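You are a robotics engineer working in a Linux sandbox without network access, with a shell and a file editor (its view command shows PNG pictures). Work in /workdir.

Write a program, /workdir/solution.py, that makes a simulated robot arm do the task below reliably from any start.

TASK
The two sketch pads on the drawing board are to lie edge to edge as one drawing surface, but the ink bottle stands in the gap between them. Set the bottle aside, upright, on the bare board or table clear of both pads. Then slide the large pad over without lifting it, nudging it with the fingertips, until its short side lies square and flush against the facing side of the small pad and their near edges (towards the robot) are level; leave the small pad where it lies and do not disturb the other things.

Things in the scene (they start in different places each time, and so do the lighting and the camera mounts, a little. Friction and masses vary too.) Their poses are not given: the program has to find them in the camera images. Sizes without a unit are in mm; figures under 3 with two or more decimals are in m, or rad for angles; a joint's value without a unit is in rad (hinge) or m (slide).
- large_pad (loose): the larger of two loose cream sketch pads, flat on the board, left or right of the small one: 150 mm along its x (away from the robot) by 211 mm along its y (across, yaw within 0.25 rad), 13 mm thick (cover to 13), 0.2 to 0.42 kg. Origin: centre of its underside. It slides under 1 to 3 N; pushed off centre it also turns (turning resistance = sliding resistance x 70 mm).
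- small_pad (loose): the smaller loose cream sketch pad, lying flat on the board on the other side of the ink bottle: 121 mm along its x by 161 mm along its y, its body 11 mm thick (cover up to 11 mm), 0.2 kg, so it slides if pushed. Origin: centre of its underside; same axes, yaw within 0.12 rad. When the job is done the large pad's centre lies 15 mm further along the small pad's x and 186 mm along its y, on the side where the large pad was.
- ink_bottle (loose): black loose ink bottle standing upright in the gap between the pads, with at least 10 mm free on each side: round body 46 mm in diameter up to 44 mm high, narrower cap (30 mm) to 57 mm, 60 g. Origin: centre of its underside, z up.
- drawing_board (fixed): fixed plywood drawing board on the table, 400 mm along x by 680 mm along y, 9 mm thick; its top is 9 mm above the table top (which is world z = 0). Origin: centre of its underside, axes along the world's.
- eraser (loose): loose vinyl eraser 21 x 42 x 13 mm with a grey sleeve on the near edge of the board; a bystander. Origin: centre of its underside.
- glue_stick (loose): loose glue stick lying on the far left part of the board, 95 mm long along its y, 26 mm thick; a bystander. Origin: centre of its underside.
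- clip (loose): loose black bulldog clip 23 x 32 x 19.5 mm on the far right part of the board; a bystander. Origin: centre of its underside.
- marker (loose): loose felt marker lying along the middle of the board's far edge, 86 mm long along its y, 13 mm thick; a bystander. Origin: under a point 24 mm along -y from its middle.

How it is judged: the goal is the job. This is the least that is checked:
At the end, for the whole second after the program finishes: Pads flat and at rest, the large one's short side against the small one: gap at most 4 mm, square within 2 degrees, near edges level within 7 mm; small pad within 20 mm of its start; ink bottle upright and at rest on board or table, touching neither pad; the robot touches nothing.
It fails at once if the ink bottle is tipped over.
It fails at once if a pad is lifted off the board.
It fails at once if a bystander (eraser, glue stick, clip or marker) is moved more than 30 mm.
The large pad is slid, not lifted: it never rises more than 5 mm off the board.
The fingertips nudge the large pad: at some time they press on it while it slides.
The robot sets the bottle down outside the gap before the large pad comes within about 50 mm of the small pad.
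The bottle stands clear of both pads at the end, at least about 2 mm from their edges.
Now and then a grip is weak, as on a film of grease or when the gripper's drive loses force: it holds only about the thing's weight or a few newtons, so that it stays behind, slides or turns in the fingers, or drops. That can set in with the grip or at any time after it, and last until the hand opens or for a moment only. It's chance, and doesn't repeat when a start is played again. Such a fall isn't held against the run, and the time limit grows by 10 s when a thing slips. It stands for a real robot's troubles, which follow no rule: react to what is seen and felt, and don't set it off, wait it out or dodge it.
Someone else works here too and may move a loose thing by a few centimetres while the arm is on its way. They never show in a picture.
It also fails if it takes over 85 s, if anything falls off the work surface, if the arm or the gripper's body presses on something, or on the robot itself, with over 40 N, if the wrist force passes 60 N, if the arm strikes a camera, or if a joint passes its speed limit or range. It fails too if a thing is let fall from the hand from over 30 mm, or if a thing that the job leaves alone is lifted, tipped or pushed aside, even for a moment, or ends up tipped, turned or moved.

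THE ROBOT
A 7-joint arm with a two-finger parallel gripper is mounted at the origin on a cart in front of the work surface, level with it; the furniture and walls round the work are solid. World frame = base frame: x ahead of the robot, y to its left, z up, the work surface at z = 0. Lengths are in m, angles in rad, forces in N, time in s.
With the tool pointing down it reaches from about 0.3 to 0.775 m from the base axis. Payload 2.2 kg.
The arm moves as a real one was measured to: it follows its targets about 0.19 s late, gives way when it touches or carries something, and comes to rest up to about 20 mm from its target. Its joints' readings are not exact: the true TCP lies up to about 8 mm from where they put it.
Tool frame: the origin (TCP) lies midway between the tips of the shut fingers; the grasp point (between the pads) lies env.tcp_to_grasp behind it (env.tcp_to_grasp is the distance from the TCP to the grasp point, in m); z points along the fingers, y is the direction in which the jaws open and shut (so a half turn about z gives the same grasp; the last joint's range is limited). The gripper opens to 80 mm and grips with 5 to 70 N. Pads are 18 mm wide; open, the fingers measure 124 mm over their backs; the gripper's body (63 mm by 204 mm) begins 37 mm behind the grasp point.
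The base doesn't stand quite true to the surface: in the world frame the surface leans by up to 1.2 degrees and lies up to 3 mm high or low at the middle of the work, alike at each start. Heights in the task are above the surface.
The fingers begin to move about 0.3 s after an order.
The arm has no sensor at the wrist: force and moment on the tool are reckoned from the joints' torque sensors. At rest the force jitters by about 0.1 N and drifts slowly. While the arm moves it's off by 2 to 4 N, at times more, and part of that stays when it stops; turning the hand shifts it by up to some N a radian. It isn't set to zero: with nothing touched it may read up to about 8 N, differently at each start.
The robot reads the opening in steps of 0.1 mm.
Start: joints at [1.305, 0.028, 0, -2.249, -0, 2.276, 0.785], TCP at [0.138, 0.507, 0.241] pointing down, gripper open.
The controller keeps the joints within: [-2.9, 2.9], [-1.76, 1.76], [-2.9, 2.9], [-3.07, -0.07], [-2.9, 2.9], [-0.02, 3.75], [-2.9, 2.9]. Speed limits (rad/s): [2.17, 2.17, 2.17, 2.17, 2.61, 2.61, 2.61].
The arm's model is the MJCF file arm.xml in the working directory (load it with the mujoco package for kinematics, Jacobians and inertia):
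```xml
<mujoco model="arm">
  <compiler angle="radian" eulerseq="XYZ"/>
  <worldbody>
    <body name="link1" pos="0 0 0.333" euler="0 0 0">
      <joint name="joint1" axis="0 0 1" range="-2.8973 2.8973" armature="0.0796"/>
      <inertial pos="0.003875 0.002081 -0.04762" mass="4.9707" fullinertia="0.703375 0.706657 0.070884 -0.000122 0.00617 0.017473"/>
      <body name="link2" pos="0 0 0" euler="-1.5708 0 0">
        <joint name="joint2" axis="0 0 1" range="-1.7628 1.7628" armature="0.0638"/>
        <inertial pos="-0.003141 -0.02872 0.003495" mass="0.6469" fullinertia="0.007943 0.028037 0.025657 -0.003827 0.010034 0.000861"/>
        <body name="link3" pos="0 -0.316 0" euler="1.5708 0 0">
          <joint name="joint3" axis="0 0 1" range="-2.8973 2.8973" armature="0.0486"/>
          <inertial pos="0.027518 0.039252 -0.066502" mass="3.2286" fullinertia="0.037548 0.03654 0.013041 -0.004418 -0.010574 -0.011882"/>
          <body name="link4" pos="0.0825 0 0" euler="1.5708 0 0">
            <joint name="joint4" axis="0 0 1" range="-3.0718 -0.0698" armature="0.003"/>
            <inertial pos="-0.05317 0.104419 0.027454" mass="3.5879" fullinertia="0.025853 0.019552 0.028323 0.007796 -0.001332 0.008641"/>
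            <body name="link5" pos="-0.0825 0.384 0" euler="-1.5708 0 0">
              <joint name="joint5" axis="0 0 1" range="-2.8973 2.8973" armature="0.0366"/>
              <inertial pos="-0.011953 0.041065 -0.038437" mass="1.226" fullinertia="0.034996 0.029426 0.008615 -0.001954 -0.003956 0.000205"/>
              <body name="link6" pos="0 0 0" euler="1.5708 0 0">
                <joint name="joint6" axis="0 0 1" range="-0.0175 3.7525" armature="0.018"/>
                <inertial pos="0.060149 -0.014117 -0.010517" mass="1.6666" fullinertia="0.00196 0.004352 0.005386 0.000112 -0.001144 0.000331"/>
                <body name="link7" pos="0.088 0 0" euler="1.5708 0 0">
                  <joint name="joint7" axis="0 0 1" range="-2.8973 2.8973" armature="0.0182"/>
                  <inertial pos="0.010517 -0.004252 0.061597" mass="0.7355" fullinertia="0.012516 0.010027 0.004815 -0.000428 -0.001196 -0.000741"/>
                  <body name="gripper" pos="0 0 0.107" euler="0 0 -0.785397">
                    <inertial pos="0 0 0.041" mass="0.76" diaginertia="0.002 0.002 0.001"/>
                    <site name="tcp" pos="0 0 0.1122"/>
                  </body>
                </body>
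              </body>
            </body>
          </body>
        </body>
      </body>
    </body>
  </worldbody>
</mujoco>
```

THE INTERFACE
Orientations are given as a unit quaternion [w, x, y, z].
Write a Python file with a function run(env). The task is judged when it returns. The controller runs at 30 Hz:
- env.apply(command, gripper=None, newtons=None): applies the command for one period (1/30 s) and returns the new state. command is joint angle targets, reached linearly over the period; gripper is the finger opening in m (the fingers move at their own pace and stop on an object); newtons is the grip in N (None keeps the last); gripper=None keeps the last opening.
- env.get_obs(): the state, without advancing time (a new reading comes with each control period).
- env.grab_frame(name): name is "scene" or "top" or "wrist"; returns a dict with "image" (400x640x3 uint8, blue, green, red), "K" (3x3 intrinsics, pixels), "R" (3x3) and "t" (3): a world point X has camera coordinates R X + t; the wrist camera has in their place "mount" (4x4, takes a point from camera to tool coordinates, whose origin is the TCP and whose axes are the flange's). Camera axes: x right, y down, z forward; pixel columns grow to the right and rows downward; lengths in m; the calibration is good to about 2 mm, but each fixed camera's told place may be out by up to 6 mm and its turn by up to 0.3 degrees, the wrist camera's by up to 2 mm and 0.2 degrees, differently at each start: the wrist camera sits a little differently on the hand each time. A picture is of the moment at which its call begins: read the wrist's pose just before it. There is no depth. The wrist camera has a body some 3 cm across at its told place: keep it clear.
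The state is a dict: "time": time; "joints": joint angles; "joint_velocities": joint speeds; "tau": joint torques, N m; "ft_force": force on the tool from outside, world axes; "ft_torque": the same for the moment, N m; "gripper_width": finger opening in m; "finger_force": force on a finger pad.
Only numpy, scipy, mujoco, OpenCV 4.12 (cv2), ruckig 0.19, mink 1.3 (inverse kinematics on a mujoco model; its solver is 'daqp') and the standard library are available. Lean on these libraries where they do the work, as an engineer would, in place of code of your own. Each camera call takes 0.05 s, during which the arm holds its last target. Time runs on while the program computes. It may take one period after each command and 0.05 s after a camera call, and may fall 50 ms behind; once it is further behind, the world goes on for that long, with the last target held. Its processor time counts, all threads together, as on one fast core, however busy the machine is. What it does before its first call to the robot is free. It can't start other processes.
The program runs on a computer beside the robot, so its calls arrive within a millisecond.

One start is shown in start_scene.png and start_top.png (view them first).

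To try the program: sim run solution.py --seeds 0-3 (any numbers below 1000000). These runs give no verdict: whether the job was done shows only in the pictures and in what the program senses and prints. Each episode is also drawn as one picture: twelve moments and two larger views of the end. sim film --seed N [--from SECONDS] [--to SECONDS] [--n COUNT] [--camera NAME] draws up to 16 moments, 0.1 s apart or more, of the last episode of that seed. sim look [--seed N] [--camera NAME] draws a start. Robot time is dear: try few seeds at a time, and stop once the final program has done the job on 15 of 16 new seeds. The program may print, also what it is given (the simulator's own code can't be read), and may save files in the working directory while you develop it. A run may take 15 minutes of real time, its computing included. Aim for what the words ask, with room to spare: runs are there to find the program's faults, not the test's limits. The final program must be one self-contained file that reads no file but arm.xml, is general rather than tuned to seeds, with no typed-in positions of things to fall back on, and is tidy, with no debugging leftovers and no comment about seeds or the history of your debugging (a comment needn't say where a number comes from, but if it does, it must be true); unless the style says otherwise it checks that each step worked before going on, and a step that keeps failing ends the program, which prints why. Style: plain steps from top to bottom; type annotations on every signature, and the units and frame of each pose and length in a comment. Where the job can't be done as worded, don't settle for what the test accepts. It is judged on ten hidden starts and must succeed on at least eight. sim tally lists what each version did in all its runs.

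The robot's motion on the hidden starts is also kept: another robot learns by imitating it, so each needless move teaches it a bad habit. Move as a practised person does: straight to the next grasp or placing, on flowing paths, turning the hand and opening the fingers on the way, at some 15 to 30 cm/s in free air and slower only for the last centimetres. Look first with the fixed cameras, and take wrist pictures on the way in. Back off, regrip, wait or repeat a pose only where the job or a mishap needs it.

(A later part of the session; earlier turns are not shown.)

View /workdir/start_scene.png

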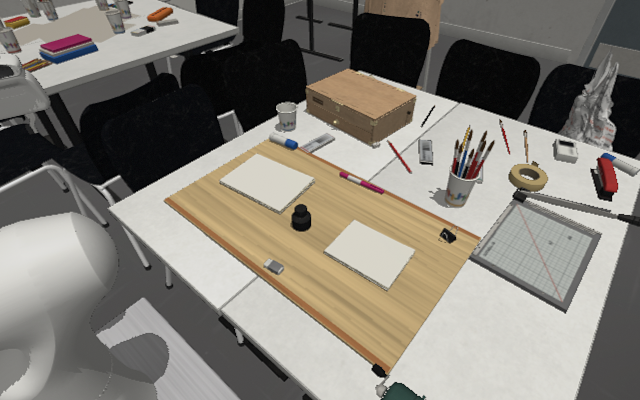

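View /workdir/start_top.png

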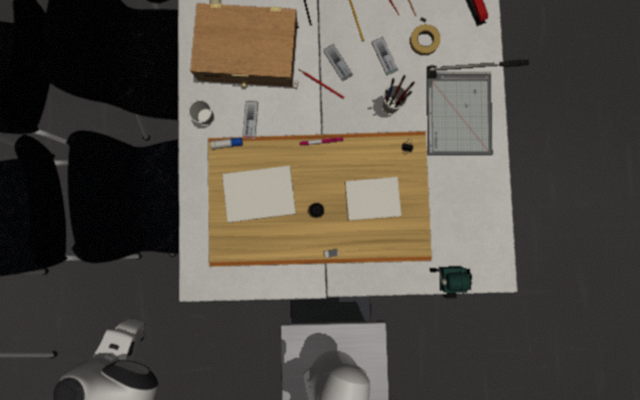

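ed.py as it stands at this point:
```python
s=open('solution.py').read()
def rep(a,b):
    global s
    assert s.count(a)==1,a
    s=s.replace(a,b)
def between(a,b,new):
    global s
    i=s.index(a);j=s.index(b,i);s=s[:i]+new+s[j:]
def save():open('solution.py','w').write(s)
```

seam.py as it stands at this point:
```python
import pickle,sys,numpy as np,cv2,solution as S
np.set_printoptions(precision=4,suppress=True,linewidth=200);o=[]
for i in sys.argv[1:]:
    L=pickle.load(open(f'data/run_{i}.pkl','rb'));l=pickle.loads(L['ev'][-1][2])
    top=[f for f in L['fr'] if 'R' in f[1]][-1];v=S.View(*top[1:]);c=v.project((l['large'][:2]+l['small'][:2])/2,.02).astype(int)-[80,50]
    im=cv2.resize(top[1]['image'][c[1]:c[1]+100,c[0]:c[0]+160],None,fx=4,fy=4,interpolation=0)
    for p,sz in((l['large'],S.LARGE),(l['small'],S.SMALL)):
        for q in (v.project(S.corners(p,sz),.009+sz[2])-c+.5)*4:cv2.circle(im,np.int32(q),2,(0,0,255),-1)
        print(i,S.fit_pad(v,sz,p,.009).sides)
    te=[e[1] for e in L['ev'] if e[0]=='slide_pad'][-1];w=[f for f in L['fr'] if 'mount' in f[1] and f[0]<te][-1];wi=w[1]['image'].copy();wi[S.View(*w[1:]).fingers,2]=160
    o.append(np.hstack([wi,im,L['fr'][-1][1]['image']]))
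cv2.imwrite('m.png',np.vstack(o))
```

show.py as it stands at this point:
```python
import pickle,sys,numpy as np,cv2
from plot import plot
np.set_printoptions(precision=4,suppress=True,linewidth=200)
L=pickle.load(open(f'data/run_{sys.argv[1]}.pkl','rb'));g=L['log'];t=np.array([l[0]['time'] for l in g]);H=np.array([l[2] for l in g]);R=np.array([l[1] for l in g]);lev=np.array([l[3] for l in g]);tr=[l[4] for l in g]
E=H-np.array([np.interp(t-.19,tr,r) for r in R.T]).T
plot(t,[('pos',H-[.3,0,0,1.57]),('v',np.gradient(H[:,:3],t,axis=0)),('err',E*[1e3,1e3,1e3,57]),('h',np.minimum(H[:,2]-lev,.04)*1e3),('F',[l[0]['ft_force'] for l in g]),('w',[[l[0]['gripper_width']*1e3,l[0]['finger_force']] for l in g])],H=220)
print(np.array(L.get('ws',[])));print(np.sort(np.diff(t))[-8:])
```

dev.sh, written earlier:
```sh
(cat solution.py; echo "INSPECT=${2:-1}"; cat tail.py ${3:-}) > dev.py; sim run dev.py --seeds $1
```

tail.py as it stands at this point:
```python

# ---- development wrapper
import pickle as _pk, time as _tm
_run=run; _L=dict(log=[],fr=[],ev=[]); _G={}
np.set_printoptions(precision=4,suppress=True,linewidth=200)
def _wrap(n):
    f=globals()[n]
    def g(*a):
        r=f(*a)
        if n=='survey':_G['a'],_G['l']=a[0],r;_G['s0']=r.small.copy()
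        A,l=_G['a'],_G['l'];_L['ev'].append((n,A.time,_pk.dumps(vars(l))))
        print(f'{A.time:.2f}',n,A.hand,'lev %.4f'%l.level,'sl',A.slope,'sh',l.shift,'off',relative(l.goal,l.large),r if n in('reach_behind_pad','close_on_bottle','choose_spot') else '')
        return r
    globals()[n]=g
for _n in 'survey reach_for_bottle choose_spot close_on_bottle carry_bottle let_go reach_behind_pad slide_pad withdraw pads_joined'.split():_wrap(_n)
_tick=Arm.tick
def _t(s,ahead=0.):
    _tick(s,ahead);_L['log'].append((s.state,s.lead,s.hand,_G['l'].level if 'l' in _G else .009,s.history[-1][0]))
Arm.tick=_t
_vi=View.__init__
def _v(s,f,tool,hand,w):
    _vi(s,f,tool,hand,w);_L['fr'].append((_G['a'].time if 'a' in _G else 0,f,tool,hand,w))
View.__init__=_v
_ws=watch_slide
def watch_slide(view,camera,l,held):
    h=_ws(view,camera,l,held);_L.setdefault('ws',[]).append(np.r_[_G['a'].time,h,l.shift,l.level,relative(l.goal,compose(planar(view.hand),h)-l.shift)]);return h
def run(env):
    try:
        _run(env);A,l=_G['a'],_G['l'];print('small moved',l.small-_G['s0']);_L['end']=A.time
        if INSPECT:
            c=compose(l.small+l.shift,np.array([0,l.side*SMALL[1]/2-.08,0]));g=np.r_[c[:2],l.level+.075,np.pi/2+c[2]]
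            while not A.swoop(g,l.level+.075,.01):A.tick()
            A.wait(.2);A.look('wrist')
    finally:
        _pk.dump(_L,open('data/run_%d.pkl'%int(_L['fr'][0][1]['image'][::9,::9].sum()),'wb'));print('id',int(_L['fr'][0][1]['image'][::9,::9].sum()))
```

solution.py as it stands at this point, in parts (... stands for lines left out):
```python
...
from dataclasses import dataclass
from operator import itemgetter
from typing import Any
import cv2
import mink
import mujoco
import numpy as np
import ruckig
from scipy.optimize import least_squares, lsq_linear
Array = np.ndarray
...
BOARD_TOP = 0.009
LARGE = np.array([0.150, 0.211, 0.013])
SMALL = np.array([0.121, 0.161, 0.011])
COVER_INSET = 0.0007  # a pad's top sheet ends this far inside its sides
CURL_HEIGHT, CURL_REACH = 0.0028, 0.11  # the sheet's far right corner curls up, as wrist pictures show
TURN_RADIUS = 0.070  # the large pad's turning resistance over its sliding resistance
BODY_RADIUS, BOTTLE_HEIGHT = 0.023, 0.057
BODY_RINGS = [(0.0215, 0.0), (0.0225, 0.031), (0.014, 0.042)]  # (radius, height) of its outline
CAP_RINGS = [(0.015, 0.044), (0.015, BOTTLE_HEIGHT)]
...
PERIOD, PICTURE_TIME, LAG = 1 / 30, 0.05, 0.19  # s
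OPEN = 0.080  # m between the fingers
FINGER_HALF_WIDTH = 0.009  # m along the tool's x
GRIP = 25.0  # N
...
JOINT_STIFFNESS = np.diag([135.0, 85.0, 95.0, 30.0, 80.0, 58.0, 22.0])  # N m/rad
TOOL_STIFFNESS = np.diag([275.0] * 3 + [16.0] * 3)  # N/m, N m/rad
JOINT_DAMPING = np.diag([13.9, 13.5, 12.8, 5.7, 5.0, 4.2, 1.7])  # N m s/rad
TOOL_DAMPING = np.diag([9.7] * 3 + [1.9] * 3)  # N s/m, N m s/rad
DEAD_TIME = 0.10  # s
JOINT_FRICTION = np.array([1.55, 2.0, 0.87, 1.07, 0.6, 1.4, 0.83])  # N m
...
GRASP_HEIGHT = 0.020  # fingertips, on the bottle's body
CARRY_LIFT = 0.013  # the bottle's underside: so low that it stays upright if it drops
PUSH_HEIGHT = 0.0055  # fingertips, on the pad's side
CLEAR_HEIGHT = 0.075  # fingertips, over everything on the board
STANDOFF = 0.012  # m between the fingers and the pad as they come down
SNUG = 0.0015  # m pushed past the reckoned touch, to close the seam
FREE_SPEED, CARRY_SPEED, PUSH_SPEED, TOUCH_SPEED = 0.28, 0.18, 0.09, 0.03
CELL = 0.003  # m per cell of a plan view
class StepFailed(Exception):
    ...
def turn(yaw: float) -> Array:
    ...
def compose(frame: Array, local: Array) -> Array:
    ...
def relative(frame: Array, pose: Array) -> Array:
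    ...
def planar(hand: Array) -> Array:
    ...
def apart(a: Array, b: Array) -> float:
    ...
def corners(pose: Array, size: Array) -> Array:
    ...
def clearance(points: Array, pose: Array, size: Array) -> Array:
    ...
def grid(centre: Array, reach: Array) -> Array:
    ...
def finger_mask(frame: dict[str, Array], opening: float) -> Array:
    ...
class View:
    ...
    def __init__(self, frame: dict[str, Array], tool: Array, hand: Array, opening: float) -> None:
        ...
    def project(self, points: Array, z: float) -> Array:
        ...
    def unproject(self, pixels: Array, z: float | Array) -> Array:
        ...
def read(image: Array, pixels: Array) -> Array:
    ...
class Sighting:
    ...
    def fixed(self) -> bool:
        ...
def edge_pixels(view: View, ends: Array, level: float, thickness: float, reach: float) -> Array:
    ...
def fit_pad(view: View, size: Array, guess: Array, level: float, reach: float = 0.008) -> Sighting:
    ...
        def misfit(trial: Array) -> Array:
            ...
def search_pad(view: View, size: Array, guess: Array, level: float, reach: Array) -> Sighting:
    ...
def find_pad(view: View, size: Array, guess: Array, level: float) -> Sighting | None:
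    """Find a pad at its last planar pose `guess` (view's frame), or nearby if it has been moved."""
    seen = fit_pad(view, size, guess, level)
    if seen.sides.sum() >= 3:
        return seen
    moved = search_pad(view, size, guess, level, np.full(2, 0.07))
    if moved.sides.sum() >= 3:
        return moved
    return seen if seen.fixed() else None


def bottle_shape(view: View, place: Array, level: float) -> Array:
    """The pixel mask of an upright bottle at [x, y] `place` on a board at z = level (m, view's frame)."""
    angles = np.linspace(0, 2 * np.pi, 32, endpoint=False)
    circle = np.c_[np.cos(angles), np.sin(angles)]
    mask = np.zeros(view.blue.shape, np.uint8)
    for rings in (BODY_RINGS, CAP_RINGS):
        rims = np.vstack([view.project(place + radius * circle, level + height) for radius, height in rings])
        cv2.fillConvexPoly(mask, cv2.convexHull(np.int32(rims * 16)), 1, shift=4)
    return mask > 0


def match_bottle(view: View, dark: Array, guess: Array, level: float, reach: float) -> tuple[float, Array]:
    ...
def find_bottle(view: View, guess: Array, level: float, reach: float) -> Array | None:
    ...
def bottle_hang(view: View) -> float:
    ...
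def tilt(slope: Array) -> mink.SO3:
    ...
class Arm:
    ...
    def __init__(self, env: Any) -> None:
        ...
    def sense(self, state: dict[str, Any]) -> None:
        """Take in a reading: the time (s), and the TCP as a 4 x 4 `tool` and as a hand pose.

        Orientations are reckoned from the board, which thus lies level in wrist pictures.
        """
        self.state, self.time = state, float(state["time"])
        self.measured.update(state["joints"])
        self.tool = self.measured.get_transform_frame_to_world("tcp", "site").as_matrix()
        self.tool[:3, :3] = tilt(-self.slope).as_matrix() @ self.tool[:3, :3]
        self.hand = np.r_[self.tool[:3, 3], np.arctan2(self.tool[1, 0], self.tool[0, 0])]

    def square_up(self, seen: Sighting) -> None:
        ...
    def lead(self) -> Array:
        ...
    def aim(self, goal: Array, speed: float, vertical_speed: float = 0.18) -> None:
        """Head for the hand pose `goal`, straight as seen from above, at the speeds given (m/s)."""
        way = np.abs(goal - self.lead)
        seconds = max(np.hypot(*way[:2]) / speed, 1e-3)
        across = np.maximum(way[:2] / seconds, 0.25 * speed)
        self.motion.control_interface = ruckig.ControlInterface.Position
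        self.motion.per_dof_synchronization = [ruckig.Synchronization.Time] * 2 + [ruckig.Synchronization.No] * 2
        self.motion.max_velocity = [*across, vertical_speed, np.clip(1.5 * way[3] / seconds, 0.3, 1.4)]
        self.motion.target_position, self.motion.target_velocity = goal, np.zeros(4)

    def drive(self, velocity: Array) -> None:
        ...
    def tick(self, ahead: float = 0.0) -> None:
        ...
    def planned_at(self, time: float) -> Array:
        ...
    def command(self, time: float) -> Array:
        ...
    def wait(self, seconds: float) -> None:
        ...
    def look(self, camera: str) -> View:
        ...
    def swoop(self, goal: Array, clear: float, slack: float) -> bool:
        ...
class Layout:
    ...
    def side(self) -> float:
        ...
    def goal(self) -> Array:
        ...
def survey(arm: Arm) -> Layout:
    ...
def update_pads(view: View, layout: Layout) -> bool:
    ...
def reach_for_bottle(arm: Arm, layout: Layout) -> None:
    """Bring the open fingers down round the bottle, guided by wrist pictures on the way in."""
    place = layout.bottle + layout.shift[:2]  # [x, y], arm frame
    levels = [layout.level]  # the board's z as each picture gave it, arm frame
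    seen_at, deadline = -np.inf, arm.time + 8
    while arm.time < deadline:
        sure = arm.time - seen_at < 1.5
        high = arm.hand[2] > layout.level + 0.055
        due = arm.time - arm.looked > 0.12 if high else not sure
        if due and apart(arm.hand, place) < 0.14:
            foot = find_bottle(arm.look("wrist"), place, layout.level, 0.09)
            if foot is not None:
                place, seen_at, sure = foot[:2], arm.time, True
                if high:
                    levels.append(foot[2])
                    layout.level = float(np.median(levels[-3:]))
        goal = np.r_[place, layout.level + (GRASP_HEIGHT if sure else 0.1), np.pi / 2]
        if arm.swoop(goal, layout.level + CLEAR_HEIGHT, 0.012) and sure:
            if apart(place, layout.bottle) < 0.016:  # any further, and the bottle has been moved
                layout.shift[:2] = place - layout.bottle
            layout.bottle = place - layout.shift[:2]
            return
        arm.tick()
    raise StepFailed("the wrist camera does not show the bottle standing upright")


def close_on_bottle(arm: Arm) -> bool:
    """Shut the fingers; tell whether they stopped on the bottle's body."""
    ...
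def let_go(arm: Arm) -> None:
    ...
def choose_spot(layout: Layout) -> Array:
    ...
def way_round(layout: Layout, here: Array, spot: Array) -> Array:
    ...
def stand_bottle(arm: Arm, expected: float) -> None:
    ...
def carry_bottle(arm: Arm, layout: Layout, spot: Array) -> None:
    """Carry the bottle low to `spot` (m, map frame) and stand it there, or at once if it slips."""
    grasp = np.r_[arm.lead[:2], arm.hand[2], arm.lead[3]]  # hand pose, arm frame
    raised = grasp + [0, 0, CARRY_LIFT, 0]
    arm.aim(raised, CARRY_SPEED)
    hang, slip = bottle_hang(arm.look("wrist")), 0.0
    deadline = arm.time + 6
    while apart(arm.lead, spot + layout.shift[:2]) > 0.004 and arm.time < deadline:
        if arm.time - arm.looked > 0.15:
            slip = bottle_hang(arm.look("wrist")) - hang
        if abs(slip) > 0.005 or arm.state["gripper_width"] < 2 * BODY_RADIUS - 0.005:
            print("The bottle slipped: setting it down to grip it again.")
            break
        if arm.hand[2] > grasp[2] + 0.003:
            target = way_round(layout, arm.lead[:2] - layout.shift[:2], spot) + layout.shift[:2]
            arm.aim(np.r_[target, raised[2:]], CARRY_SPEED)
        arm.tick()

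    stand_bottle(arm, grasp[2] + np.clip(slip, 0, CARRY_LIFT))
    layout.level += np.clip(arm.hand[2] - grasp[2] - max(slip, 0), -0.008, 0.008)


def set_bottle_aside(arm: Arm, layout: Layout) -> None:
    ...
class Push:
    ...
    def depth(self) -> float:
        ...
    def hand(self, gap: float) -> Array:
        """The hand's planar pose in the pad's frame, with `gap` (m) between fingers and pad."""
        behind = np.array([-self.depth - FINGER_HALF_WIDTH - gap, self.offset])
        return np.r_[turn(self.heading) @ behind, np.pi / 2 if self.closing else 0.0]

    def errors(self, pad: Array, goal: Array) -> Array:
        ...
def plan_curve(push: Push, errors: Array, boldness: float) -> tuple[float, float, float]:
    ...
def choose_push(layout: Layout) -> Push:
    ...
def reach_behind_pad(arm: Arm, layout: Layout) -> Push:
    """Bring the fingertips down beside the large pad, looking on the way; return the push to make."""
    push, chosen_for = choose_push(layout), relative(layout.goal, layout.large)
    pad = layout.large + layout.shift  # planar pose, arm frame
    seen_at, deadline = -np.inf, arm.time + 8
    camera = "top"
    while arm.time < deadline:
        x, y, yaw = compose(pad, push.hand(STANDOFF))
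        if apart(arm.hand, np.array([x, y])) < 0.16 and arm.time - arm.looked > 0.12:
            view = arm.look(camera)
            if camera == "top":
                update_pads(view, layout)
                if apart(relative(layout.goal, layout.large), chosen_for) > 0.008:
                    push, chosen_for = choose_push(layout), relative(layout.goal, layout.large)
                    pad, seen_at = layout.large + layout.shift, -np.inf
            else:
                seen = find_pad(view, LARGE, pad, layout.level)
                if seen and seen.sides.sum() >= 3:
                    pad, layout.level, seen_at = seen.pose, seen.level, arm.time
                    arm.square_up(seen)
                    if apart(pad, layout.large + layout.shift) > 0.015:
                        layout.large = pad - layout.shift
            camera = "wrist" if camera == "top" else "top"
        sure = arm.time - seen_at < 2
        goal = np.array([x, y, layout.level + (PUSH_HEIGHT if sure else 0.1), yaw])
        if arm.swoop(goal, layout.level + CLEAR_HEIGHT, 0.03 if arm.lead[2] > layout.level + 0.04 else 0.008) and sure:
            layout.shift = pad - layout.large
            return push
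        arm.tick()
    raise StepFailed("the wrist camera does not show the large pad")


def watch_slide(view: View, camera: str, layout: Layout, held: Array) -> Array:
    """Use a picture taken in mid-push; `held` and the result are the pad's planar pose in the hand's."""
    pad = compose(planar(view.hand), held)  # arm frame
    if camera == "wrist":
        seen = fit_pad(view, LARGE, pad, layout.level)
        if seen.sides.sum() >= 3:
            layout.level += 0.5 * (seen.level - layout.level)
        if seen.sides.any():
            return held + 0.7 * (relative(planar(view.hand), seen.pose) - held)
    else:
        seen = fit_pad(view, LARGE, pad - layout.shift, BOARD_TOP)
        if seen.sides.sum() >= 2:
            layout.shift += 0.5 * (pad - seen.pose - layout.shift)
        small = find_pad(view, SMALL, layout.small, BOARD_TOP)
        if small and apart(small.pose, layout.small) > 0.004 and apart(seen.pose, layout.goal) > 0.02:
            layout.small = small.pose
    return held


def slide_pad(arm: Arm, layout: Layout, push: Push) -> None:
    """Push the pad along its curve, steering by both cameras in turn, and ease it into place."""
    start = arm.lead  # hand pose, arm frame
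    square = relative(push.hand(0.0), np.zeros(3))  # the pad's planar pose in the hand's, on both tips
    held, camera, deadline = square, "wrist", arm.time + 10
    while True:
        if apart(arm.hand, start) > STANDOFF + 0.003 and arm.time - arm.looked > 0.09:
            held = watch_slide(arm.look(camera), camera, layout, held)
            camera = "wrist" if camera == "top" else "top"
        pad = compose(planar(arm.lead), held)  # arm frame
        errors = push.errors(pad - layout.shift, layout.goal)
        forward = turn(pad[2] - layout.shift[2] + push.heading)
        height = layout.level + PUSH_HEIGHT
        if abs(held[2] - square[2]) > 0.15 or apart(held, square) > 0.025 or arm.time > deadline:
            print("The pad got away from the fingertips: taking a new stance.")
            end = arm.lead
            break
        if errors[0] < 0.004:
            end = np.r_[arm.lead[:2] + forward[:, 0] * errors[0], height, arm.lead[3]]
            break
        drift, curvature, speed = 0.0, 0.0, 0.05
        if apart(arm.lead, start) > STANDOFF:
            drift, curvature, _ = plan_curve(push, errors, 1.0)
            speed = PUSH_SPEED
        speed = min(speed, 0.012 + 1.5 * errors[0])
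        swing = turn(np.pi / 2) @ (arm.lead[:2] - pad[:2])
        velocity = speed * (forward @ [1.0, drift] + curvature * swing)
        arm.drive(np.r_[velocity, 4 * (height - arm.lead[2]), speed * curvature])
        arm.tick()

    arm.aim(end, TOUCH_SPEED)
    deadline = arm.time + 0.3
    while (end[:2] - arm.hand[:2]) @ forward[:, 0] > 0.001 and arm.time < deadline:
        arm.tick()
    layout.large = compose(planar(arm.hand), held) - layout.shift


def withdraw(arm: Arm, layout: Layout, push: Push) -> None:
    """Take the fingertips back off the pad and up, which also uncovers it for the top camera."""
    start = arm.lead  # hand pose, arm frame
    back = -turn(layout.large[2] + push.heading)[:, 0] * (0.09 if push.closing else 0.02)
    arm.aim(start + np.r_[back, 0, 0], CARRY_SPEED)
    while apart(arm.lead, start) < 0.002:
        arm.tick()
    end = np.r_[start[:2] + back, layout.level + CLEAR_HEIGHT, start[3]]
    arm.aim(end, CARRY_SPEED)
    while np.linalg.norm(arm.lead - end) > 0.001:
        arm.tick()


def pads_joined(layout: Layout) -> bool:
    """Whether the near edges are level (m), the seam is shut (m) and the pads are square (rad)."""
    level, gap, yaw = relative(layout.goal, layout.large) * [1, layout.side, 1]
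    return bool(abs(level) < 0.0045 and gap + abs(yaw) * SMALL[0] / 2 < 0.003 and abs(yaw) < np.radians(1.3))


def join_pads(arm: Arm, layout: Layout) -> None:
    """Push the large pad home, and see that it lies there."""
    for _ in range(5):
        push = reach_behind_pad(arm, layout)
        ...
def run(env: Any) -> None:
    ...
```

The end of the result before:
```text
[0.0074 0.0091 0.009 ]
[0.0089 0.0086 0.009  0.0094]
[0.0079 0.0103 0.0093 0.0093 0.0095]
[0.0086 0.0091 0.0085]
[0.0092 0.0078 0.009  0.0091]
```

```bash
cd /workdir; python - <<'E'
from ed import *
rep("""                    if apart(pad, layout.large + layout.shift) > 0.015:
                        layout.large = pad - layout.shift
""","")
between("        seen = fit_pad(view, LARGE, pad - layout.shift, BOARD_TOP)","    return held\n\n",'''        expected = pad - layout.shift  # planar pose, map frame
        gap_shows = abs(relative(layout.goal, expected)[1]) > 0.02
        seen = fit_pad(view, LARGE, expected, BOARD_TOP)
        if gap_shows and not seen.fixed():
            seen = find_pad(view, LARGE, expected, BOARD_TOP) or seen
        if seen.sides.sum() >= 2:
            layout.shift += 0.5 * (expected - seen.pose)
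        small = find_pad(view, SMALL, layout.small, BOARD_TOP) if gap_shows else None
        if small and apart(small.pose, layout.small) > 0.003:
            layout.small = small.pose
''')
rep("    start = arm.lead  # hand pose, arm frame\n    square","    start, first_shift = arm.lead, layout.shift.copy()  # hand pose (arm frame); see Layout\n    square")
rep("        if abs(held[2] - square[2]) > 0.15 or apart(held, square) > 0.025 or arm.time > deadline:","        strayed = max(apart(held, square), apart(layout.shift, first_shift))\n        if strayed > 0.025 or abs(held[2] - square[2]) > 0.15 or arm.time > deadline:")
rep("""            end = np.r_[arm.lead[:2] + forward[:, 0] * errors[0], height, arm.lead[3]]
""","""            rest = max(errors[0], 0.001)
            home = pad + np.r_[forward[:, 0] * rest, np.clip(-errors[2], -8 * rest, 8 * rest)]  # arm frame
            end = np.insert(compose(home, relative(held, np.zeros(3))), 2, height)
""")
rep("        if arm.time - arm.looked > 0.15:\n            slip","        if arm.time - arm.looked > 0.09:\n            slip")
save()
E
cat > inj.py <<'E'
_run2=run
class _E:
    def __init__(s,e):s.e=e;s.t=None;s.done=False
    def __getattr__(s,n):return getattr(s.e,n)
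    def apply(s,q,g,n):
        o=s.e.get_obs()
        if s.t is None and o['finger_force']>10:s.t=o['time']
        if s.t and g>.07:s.done=True
        if s.t and not s.done and o['time']>s.t+(.6 if _G['l'].side>0 else 0):g=.047
        return s.e.apply(q,g,n)
_sv=survey
def survey(a):
    l=_sv(a);l.bottle=l.bottle+[.02,-.025];return l
_jp=join_pads;_goal=Layout.goal.fget;_off=[0.]
Layout.goal=property(lambda s:compose(_goal(s),np.array([_off[0],0,0])))
_wd=withdraw
def withdraw(a,l,p):_off[0]=0.;_wd(a,l,p)
def join_pads(a,l):
    _off[0]=.014*l.side;l.large=l.large+[.025,-.02,.1];l.small=l.small+[-.03,.01,0];_jp(a,l)
def run(env):_run2(_E(env))
E
(sh dev.sh 11 1 inj.py; sh dev.sh 7 1 inj.py) | tee out.txt | grep -v -e choose_spot -e withdraw; python seam.py $(awk '/ id /{print $2}' out.txt)
```

View /workdir/m.png

```text
seed 11: stopped at 35.11 s: the program stopped with an error, or used up its computing time (35.11 s, 0.11 s of it while the program computed)
  peaks (forces smoothed over 0.04 s; joint_speed as a share of its limit): {'wrist_N': 14.89, 'joint_speed': 0.56}
  printed:
    Traceback (most recent call last):
      File "/workdir/dev.py", line 899, in run
        def run(env):_run2(_E(env))
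                     ~~~~~^^^^^^^^^
      File "/workdir/dev.py", line 879, in run
        _pk.dump(_L,open('data/run_%d.pkl'%int(_L['fr'][0][1]['image'][::9,::9].sum()),'wb'));print('id',int(_L['fr'][0][1]['image'][::9,::9].sum()))
        ~~~~~~~~^^^^^^^^^^^^^^^^^^^^^^^^^^^^^^^^^^^^^^^^^^^^^^^^^^^^^^^^^^^^^^^^^^^^^^^^^^^^^
    OSError: [Errno 27] File too large
    0.08 survey [0.1378 0.5062 0.2393 1.305 ] lev 0.0090 sl [0. 0.] sh [0. 0. 0.] off [-0.0522  0.18   -0.1928] 
    3.61 reach_for_bottle [0.5219 0.0261 0.0428 1.5724] lev 0.0078 sl [0. 0.] sh [0. 0. 0.] off [-0.0522  0.18   -0.1928] 
    4.39 close_on_bottle [0.5203 0.0245 0.0263 1.5701] lev 0.0078 sl [0. 0.] sh [0. 0. 0.] off [-0.0528  0.1798 -0.1907] True
    The bottle slipped: setting it down to grip it again.
    5.96 carry_bottle [ 0.4121 -0.0208  0.0299  1.5705] lev -0.0002 sl [0. 0.] sh [0. 0. 0.] off [-0.0528  0.1798 -0.1907] 
    6.33 let_go [ 0.4168 -0.021   0.029   1.5706] lev -0.0002 sl [0. 0.] sh [0. 0. 0.] off [-0.0528  0.1798 -0.1907] 
    6.79 reach_for_bottle [ 0.4152 -0.0192  0.0267  1.5723] lev -0.0002 sl [0. 0.] sh [-0.0001  0.      0.    ] off [-0.0528  0.1798 -0.1907] 
    7.58 close_on_bottle [ 0.4157 -0.014   0.0192  1.5715] lev -0.0002 sl [0. 0.] sh [-0.0001  0.      0.    ] off [-0.0521  0.18   -0.1926] True
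    9.04 carry_bottle [ 0.3912 -0.0358  0.0186  1.571 ] lev -0.0008 sl [0. 0.] sh [-0.0001  0.      0.    ] off [-0.0521  0.18   -0.1926] 
    9.44 let_go [ 0.3905 -0.0363  0.0185  1.5716] lev -0.0008 sl [0. 0.] sh [-0.0001  0.      0.    ] off [-0.0521  0.18   -0.1926] 
    12.62 reach_behind_pad [0.5336 0.3467 0.0182 1.4001] lev 0.0100 sl [ 0.0279 -0.0032] sh [0.0147 0.0038 0.02  ] off [-0.0662  0.1803 -0.1933] Push(heading=-1.5707963267948966, offset=np.float64(-0.015), closing=True)
    16.02 slide_pad [0.5759 0.1545 0.0151 1.6006] lev 0.0100 sl [ 0.0279 -0.0032] sh [0.0121 0.0028 0.0167] off [-0.0003 -0.0006  0.0006] 
    16.91 pads_joined [0.5731 0.2357 0.0748 1.5974] lev 0.0100 sl [ 0.0279 -0.0032] sh [0.0121 0.0028 0.0167] off [ 0.0136 -0.0021  0.0076] 
    19.09 reach_behind_pad [0.695  0.033  0.0277 0.0065] lev 0.0200 sl [ 0.0109 -0.0083] sh [ 0.0229 -0.0048  0.0088] off [ 0.0152 -0.0009 -0.007 ] Push(heading=3.141592653589793, offset=0.0, closing=False)
    20.18 slide_pad [0.6729 0.0381 0.0253 0.0141] lev 0.0200 sl [ 0.0109 -0.0083] sh [ 0.0229 -0.0048  0.0088] off [0.0013 0.003  0.0045] 
    23.18 reach_behind_pad [0.6063 0.1632 0.0226 1.5941] lev 0.0104 sl [ 0.011  -0.0098] sh [0.0158 0.0007 0.0066] off [ 0.0087 -0.0002 -0.0128] Push(heading=-1.5707963267948966, offset=np.float64(0.015), closing=True)
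    23.94 slide_pad [0.6045 0.154  0.0165 1.5759] lev 0.0104 sl [ 0.011  -0.0098] sh [0.0158 0.0007 0.0066] off [ 0.0089 -0.0004 -0.0085] 
    24.82 pads_joined [0.6013 0.2338 0.0756 1.5803] lev 0.0104 sl [ 0.011  -0.0098] sh [0.0158 0.0007 0.0066] off [ 0.0075 -0.002  -0.011 ] 
    27.12 reach_behind_pad [0.6892 0.0355 0.0179 0.0047] lev 0.0121 sl [-0.0022 -0.0088] sh [ 0.0201 -0.0041  0.0463] off [ 0.0102  0.0006 -0.0426] Push(heading=3.141592653589793, offset=0.0, closing=False)
    28.06 slide_pad [0.6714 0.0394 0.0176 0.0356] lev 0.0121 sl [-0.0022 -0.0088] sh [ 0.0201 -0.0041  0.0463] off [ 0.002   0.0017 -0.0159] 
    28.94 pads_joined [0.6877 0.0404 0.0752 0.0512] lev 0.0121 sl [-0.0022 -0.0088] sh [ 0.0201 -0.0041  0.0463] off [ 0.0013 -0.0032  0.0339] 
    31.11 reach_behind_pad [0.602  0.1613 0.0221 1.591 ] lev 0.0100 sl [ 0.0078 -0.0122] sh [0.0162 0.0005 0.0063] off [ 0.005  -0.0013  0.003 ] Push(heading=-1.5707963267948966, offset=np.float64(0.015), closing=True)
    31.81 slide_pad [0.6005 0.1534 0.0156 1.5817] lev 0.0100 sl [ 0.0078 -0.0122] sh [0.0162 0.0005 0.0063] off [ 0.0048 -0.0006  0.0005] 
    32.69 pads_joined [0.5983 0.2326 0.0755 1.5787] lev 0.0100 sl [ 0.0078 -0.0122] sh [0.0162 0.0005 0.0063] off [ 0.0045 -0.0022 -0.0013] 
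    Done: the bottle stands aside and the pads lie edge to edge.
    small moved [-0.0002 -0.0007 -0.0057]
seed 11 drawn, picture: /workdir/pics/film_12_11.png
1 run
seed 7: ran (27.09 s, 0.21 s of it while the program computed)
  peaks (forces smoothed over 0.04 s; joint_speed as a share of its limit): {'wrist_N': 12.04, 'joint_speed': 0.76}
  printed:
    0.08 survey [0.1378 0.5062 0.2393 1.305 ] lev 0.0090 sl [0. 0.] sh [0. 0. 0.] off [ 0.0284 -0.1821  0.2112] 
    4.02 reach_for_bottle [0.5445 0.0378 0.0319 1.5705] lev 0.0084 sl [0. 0.] sh [0. 0. 0.] off [ 0.0284 -0.1821  0.2112] 
    4.80 close_on_bottle [0.5432 0.0394 0.026  1.5711] lev 0.0084 sl [0. 0.] sh [0. 0. 0.] off [ 0.028  -0.1819  0.2098] True
    The bottle slipped: setting it down to grip it again.
    5.92 carry_bottle [0.5287 0.0528 0.0287 1.5693] lev 0.0004 sl [0. 0.] sh [0. 0. 0.] off [ 0.028  -0.1819  0.2098] 
    6.28 let_go [0.5359 0.0437 0.0277 1.5691] lev 0.0004 sl [0. 0.] sh [0. 0. 0.] off [ 0.028  -0.1819  0.2098] 
    6.72 reach_for_bottle [0.5347 0.0424 0.0269 1.5687] lev 0.0004 sl [0. 0.] sh [-0.0002 -0.0001  0.    ] off [ 0.028  -0.1819  0.2098] 
    7.50 close_on_bottle [0.5348 0.036  0.0217 1.5704] lev 0.0004 sl [0. 0.] sh [-0.0002 -0.0001  0.    ] off [ 0.0285 -0.1821  0.2121] True
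    10.13 carry_bottle [0.4067 0.1925 0.0189 1.5716] lev -0.0029 sl [0. 0.] sh [-0.0002 -0.0001  0.    ] off [ 0.0285 -0.1821  0.2121] 
    10.53 let_go [0.4068 0.1926 0.0188 1.5698] lev -0.0029 sl [0. 0.] sh [-0.0002 -0.0001  0.    ] off [ 0.0285 -0.1821  0.2121] 
    15.20 reach_behind_pad [ 0.5929 -0.2697  0.0197  1.7507] lev 0.0133 sl [ 0.0219 -0.0141] sh [-0.0009 -0.0021  0.0129] off [ 0.0422 -0.1826  0.2119] Push(heading=1.5707963267948966, offset=np.float64(-0.0075), closing=True)
    18.45 slide_pad [ 0.5338 -0.0732  0.0175  1.5423] lev 0.0115 sl [ 0.0219 -0.0141] sh [0.0008 0.0006 0.0156] off [-0.0005  0.0004 -0.0002] 
    19.33 pads_joined [ 0.5284 -0.1561  0.0771  1.5485] lev 0.0115 sl [ 0.0219 -0.0141] sh [0.0008 0.0006 0.0156] off [-0.0151  0.0014 -0.0016] 
    21.70 reach_behind_pad [ 0.4367  0.049   0.0142 -0.0247] lev 0.0081 sl [ 0.0258 -0.0086] sh [0.0034 0.0046 0.024 ] off [-0.0151  0.0017 -0.0039] Push(heading=0.0, offset=0.0, closing=False)
    22.75 slide_pad [ 0.4629  0.0473  0.014  -0.0237] lev 0.0081 sl [ 0.0258 -0.0086] sh [0.0034 0.0046 0.024 ] off [-0.0016  0.0018  0.0015] 
    23.63 pads_joined [ 0.4435  0.0486  0.0746 -0.0203] lev 0.0081 sl [ 0.0258 -0.0086] sh [0.0034 0.0046 0.024 ] off [-0.0012  0.0012 -0.0057] 
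    Done: the bottle stands aside and the pads lie edge to edge.
    small moved [ 0.     -0.0001  0.0058]
    id 714570
seed 7 drawn, picture: /workdir/pics/film_13_7.png
1 run
714570 [ True False  True  True]
714570 [ True  True  True False]
```

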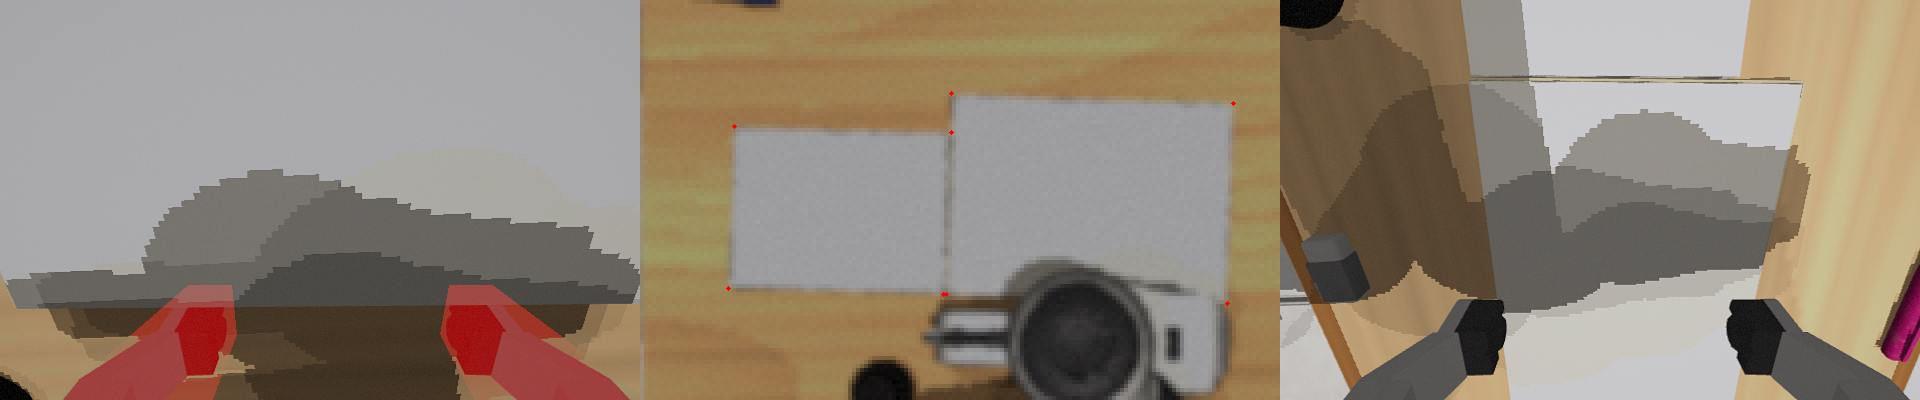

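```bash
cd /workdir; python show.py 714570 >/dev/null; python - <<'E'
from ed import *
rep("    layout.level += np.clip(arm.hand[2] - grasp[2] - max(slip, 0), -0.008, 0.008)\n","    if abs(slip) < 0.002:\n        layout.level += np.clip(arm.hand[2] - grasp[2], -0.003, 0.003)\n")
rep("0.3, 1.4)]","0.3, 1.1)]")
rep("np.arctan2(self.tool[1, 0], self.tool[0, 0])]","np.pi / 2 + np.arctan2(-self.tool[0, 0], self.tool[1, 0])]")
rep("np.pi / 2 if self.closing else 0.0]","np.pi / 2 if self.closing else self.heading]")
between("    \"\"\"Find a pad at its last","def bottle_shape",'''    """Find three edges of a pad at its last planar pose `guess` (view's frame), or nearby if moved."""
    seen = fit_pad(view, size, guess, level)
    if seen.sides.sum() < 3:
        seen = search_pad(view, size, guess, level, np.full(2, 0.07))
    return seen if seen.sides.sum() >= 3 else None


''')
between("    seen_at, deadline = -np.inf, arm.time + 8\n    camera","    raise StepFailed(\"the wrist camera does not show the large",'''    seen_at, deadline = -np.inf, arm.time + 8
    camera = "top"
    while arm.time < deadline:
        if apart(arm.hand, compose(pad, push.hand(STANDOFF))) < 0.16 and arm.time - arm.looked > 0.09:
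            if camera == "top" and push.closing:  # in a push across, the arm hides the pad from above
                update_pads(arm.look("top"), layout)
                if apart(pad, layout.large + layout.shift) > 0.02:
                    pad = layout.large + layout.shift
            elif seen := find_pad(arm.look("wrist"), LARGE, pad, layout.level):
                pad, layout.level, seen_at = seen.pose, seen.level, arm.time
                arm.square_up(seen)
                if apart(pad, layout.large + layout.shift) > 0.02:  # it has been moved
                    layout.large = pad - layout.shift
                layout.shift = pad - layout.large
            camera = "wrist" if camera == "top" else "top"
            if apart(relative(layout.goal, layout.large), chosen_for) > 0.008:
                push, chosen_for = choose_push(layout), relative(layout.goal, layout.large)
        sure = arm.time - seen_at < 2
        goal = np.insert(compose(pad, push.hand(STANDOFF)), 2, layout.level + (PUSH_HEIGHT if sure else 0.09))
        slack = 0.03 if arm.lead[2] > layout.level + 0.04 else 0.008
        if arm.swoop(goal, layout.level + CLEAR_HEIGHT, slack) and sure:
            return push
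        arm.tick()
''')
rep('''            camera = "wrist" if camera == "top" else "top"
        pad = compose(planar(arm.lead)''','''            camera = "top" if camera == "wrist" and push.closing else "wrist"
        pad = compose(planar(arm.lead)''')
between("def withdraw","def pads_joined",'''def withdraw(arm: Arm, layout: Layout, push: Push) -> None:
    """Take the hand off the pad, up and past its outer end, which uncovers it for the top camera."""
    start, clear = arm.lead, layout.level + CLEAR_HEIGHT  # hand pose and z, arm frame
    back = -0.03 * turn(layout.large[2] + push.heading)[:, 0]  # [x, y], arm frame
    arm.aim(start + np.r_[back, 0, 0], CARRY_SPEED)
    while apart(arm.lead, start) < 0.002:
        arm.tick()
    arm.aim(np.r_[start[:2] + back / 2, clear, start[3]], CARRY_SPEED)
    while not push.closing and arm.lead[2] < clear - 0.02:
        arm.tick()
    outside = np.array([0, layout.side * (LARGE[1] / 2 + 0.1), np.pi / 2])  # planar pose, pad's frame
    end = np.insert(compose(layout.large + layout.shift, outside), 2, clear)  # hand pose, arm frame
    arm.aim(end, FREE_SPEED)
    while np.linalg.norm(arm.lead - end) > 0.001:
        arm.tick()


''')
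save()
E
sed -i "s/_L\['fr'\].append((/(len(_L['fr'])<70 or _L['fr'].pop(30));_L['fr'].append((/" tail.py
sh dev.sh 11 1 inj.py | tee out.txt | grep -v -e choose_spot -e withdraw; python seam.py $(awk '/ id /{print $2}' out.txt);python show.py $(awk '/ id /{print $2}' out.txt) >/dev/null
```

View /workdir/p.png

View /workdir/m.png

```text
seed 11: ran (26.53 s, 0.12 s of it while the program computed)
  peaks (forces smoothed over 0.04 s; joint_speed as a share of its limit): {'wrist_N': 13.23, 'joint_speed': 0.57}
  printed:
    0.08 survey [0.1378 0.5062 0.2393 1.305 ] lev 0.0090 sl [0. 0.] sh [0. 0. 0.] off [-0.0522  0.18   -0.1928] 
    3.61 reach_for_bottle [0.5219 0.0261 0.0428 1.5724] lev 0.0078 sl [0. 0.] sh [0. 0. 0.] off [-0.0522  0.18   -0.1928] 
    4.39 close_on_bottle [0.5203 0.0245 0.0263 1.5701] lev 0.0078 sl [0. 0.] sh [0. 0. 0.] off [-0.0528  0.1798 -0.1907] True
    The bottle slipped: setting it down to grip it again.
    5.96 carry_bottle [ 0.4121 -0.0208  0.0299  1.5705] lev 0.0078 sl [0. 0.] sh [0. 0. 0.] off [-0.0528  0.1798 -0.1907] 
    6.33 let_go [ 0.4168 -0.021   0.029   1.5706] lev 0.0078 sl [0. 0.] sh [0. 0. 0.] off [-0.0528  0.1798 -0.1907] 
    6.79 reach_for_bottle [ 0.4152 -0.0178  0.0281  1.5732] lev 0.0078 sl [0. 0.] sh [ 0. -0.  0.] off [-0.0528  0.1798 -0.1907] 
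    7.58 close_on_bottle [ 0.4145 -0.0079  0.0275  1.5721] lev 0.0078 sl [0. 0.] sh [ 0. -0.  0.] off [-0.0521  0.18   -0.1927] True
    9.07 carry_bottle [ 0.3918 -0.0356  0.0269  1.5705] lev 0.0072 sl [0. 0.] sh [ 0. -0.  0.] off [-0.0521  0.18   -0.1927] 
    9.47 let_go [ 0.39   -0.036   0.0263  1.5714] lev 0.0072 sl [0. 0.] sh [ 0. -0.  0.] off [-0.0521  0.18   -0.1927] 
    12.59 reach_behind_pad [0.5327 0.3525 0.0186 1.4009] lev 0.0100 sl [0.0253 0.001 ] sh [0.0156 0.005  0.0185] off [-0.0662  0.1801 -0.1934] Push(heading=-1.5707963267948966, offset=np.float64(-0.015), closing=True)
    16.02 slide_pad [0.5798 0.155  0.015  1.6035] lev 0.0100 sl [0.0253 0.001 ] sh [0.0198 0.0019 0.0136] off [-0.0005 -0.0009  0.0008] 
    16.91 pads_joined [0.5887 0.2376 0.0744 1.5919] lev 0.0100 sl [0.0253 0.001 ] sh [0.0198 0.0019 0.0136] off [ 0.0135 -0.0018  0.005 ] 
    19.23 reach_behind_pad [0.6903 0.0386 0.0343 3.1659] lev 0.0126 sl [ 0.03  -0.026] sh [0.0143 0.0019 0.0081] off [ 0.0135 -0.0018  0.005 ] Push(heading=3.141592653589793, offset=0.0, closing=False)
    20.31 slide_pad [0.6642 0.0425 0.0177 3.1676] lev 0.0126 sl [ 0.03  -0.026] sh [0.0143 0.0019 0.0081] off [ 0.0007 -0.0009 -0.001 ] 
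    22.79 pads_joined [0.5812 0.2414 0.0873 1.6058] lev 0.0126 sl [ 0.03  -0.026] sh [0.0143 0.0019 0.0081] off [-0.0008  0.0004  0.0026] 
    Done: the bottle stands aside and the pads lie edge to edge.
    small moved [ 0.      0.0005 -0.0005]
    id 807640
seed 11 drawn, picture: /workdir/pics/film_14_11.png
1 run
807640 [ True  True  True False]
807640 [ True False  True  True]
```

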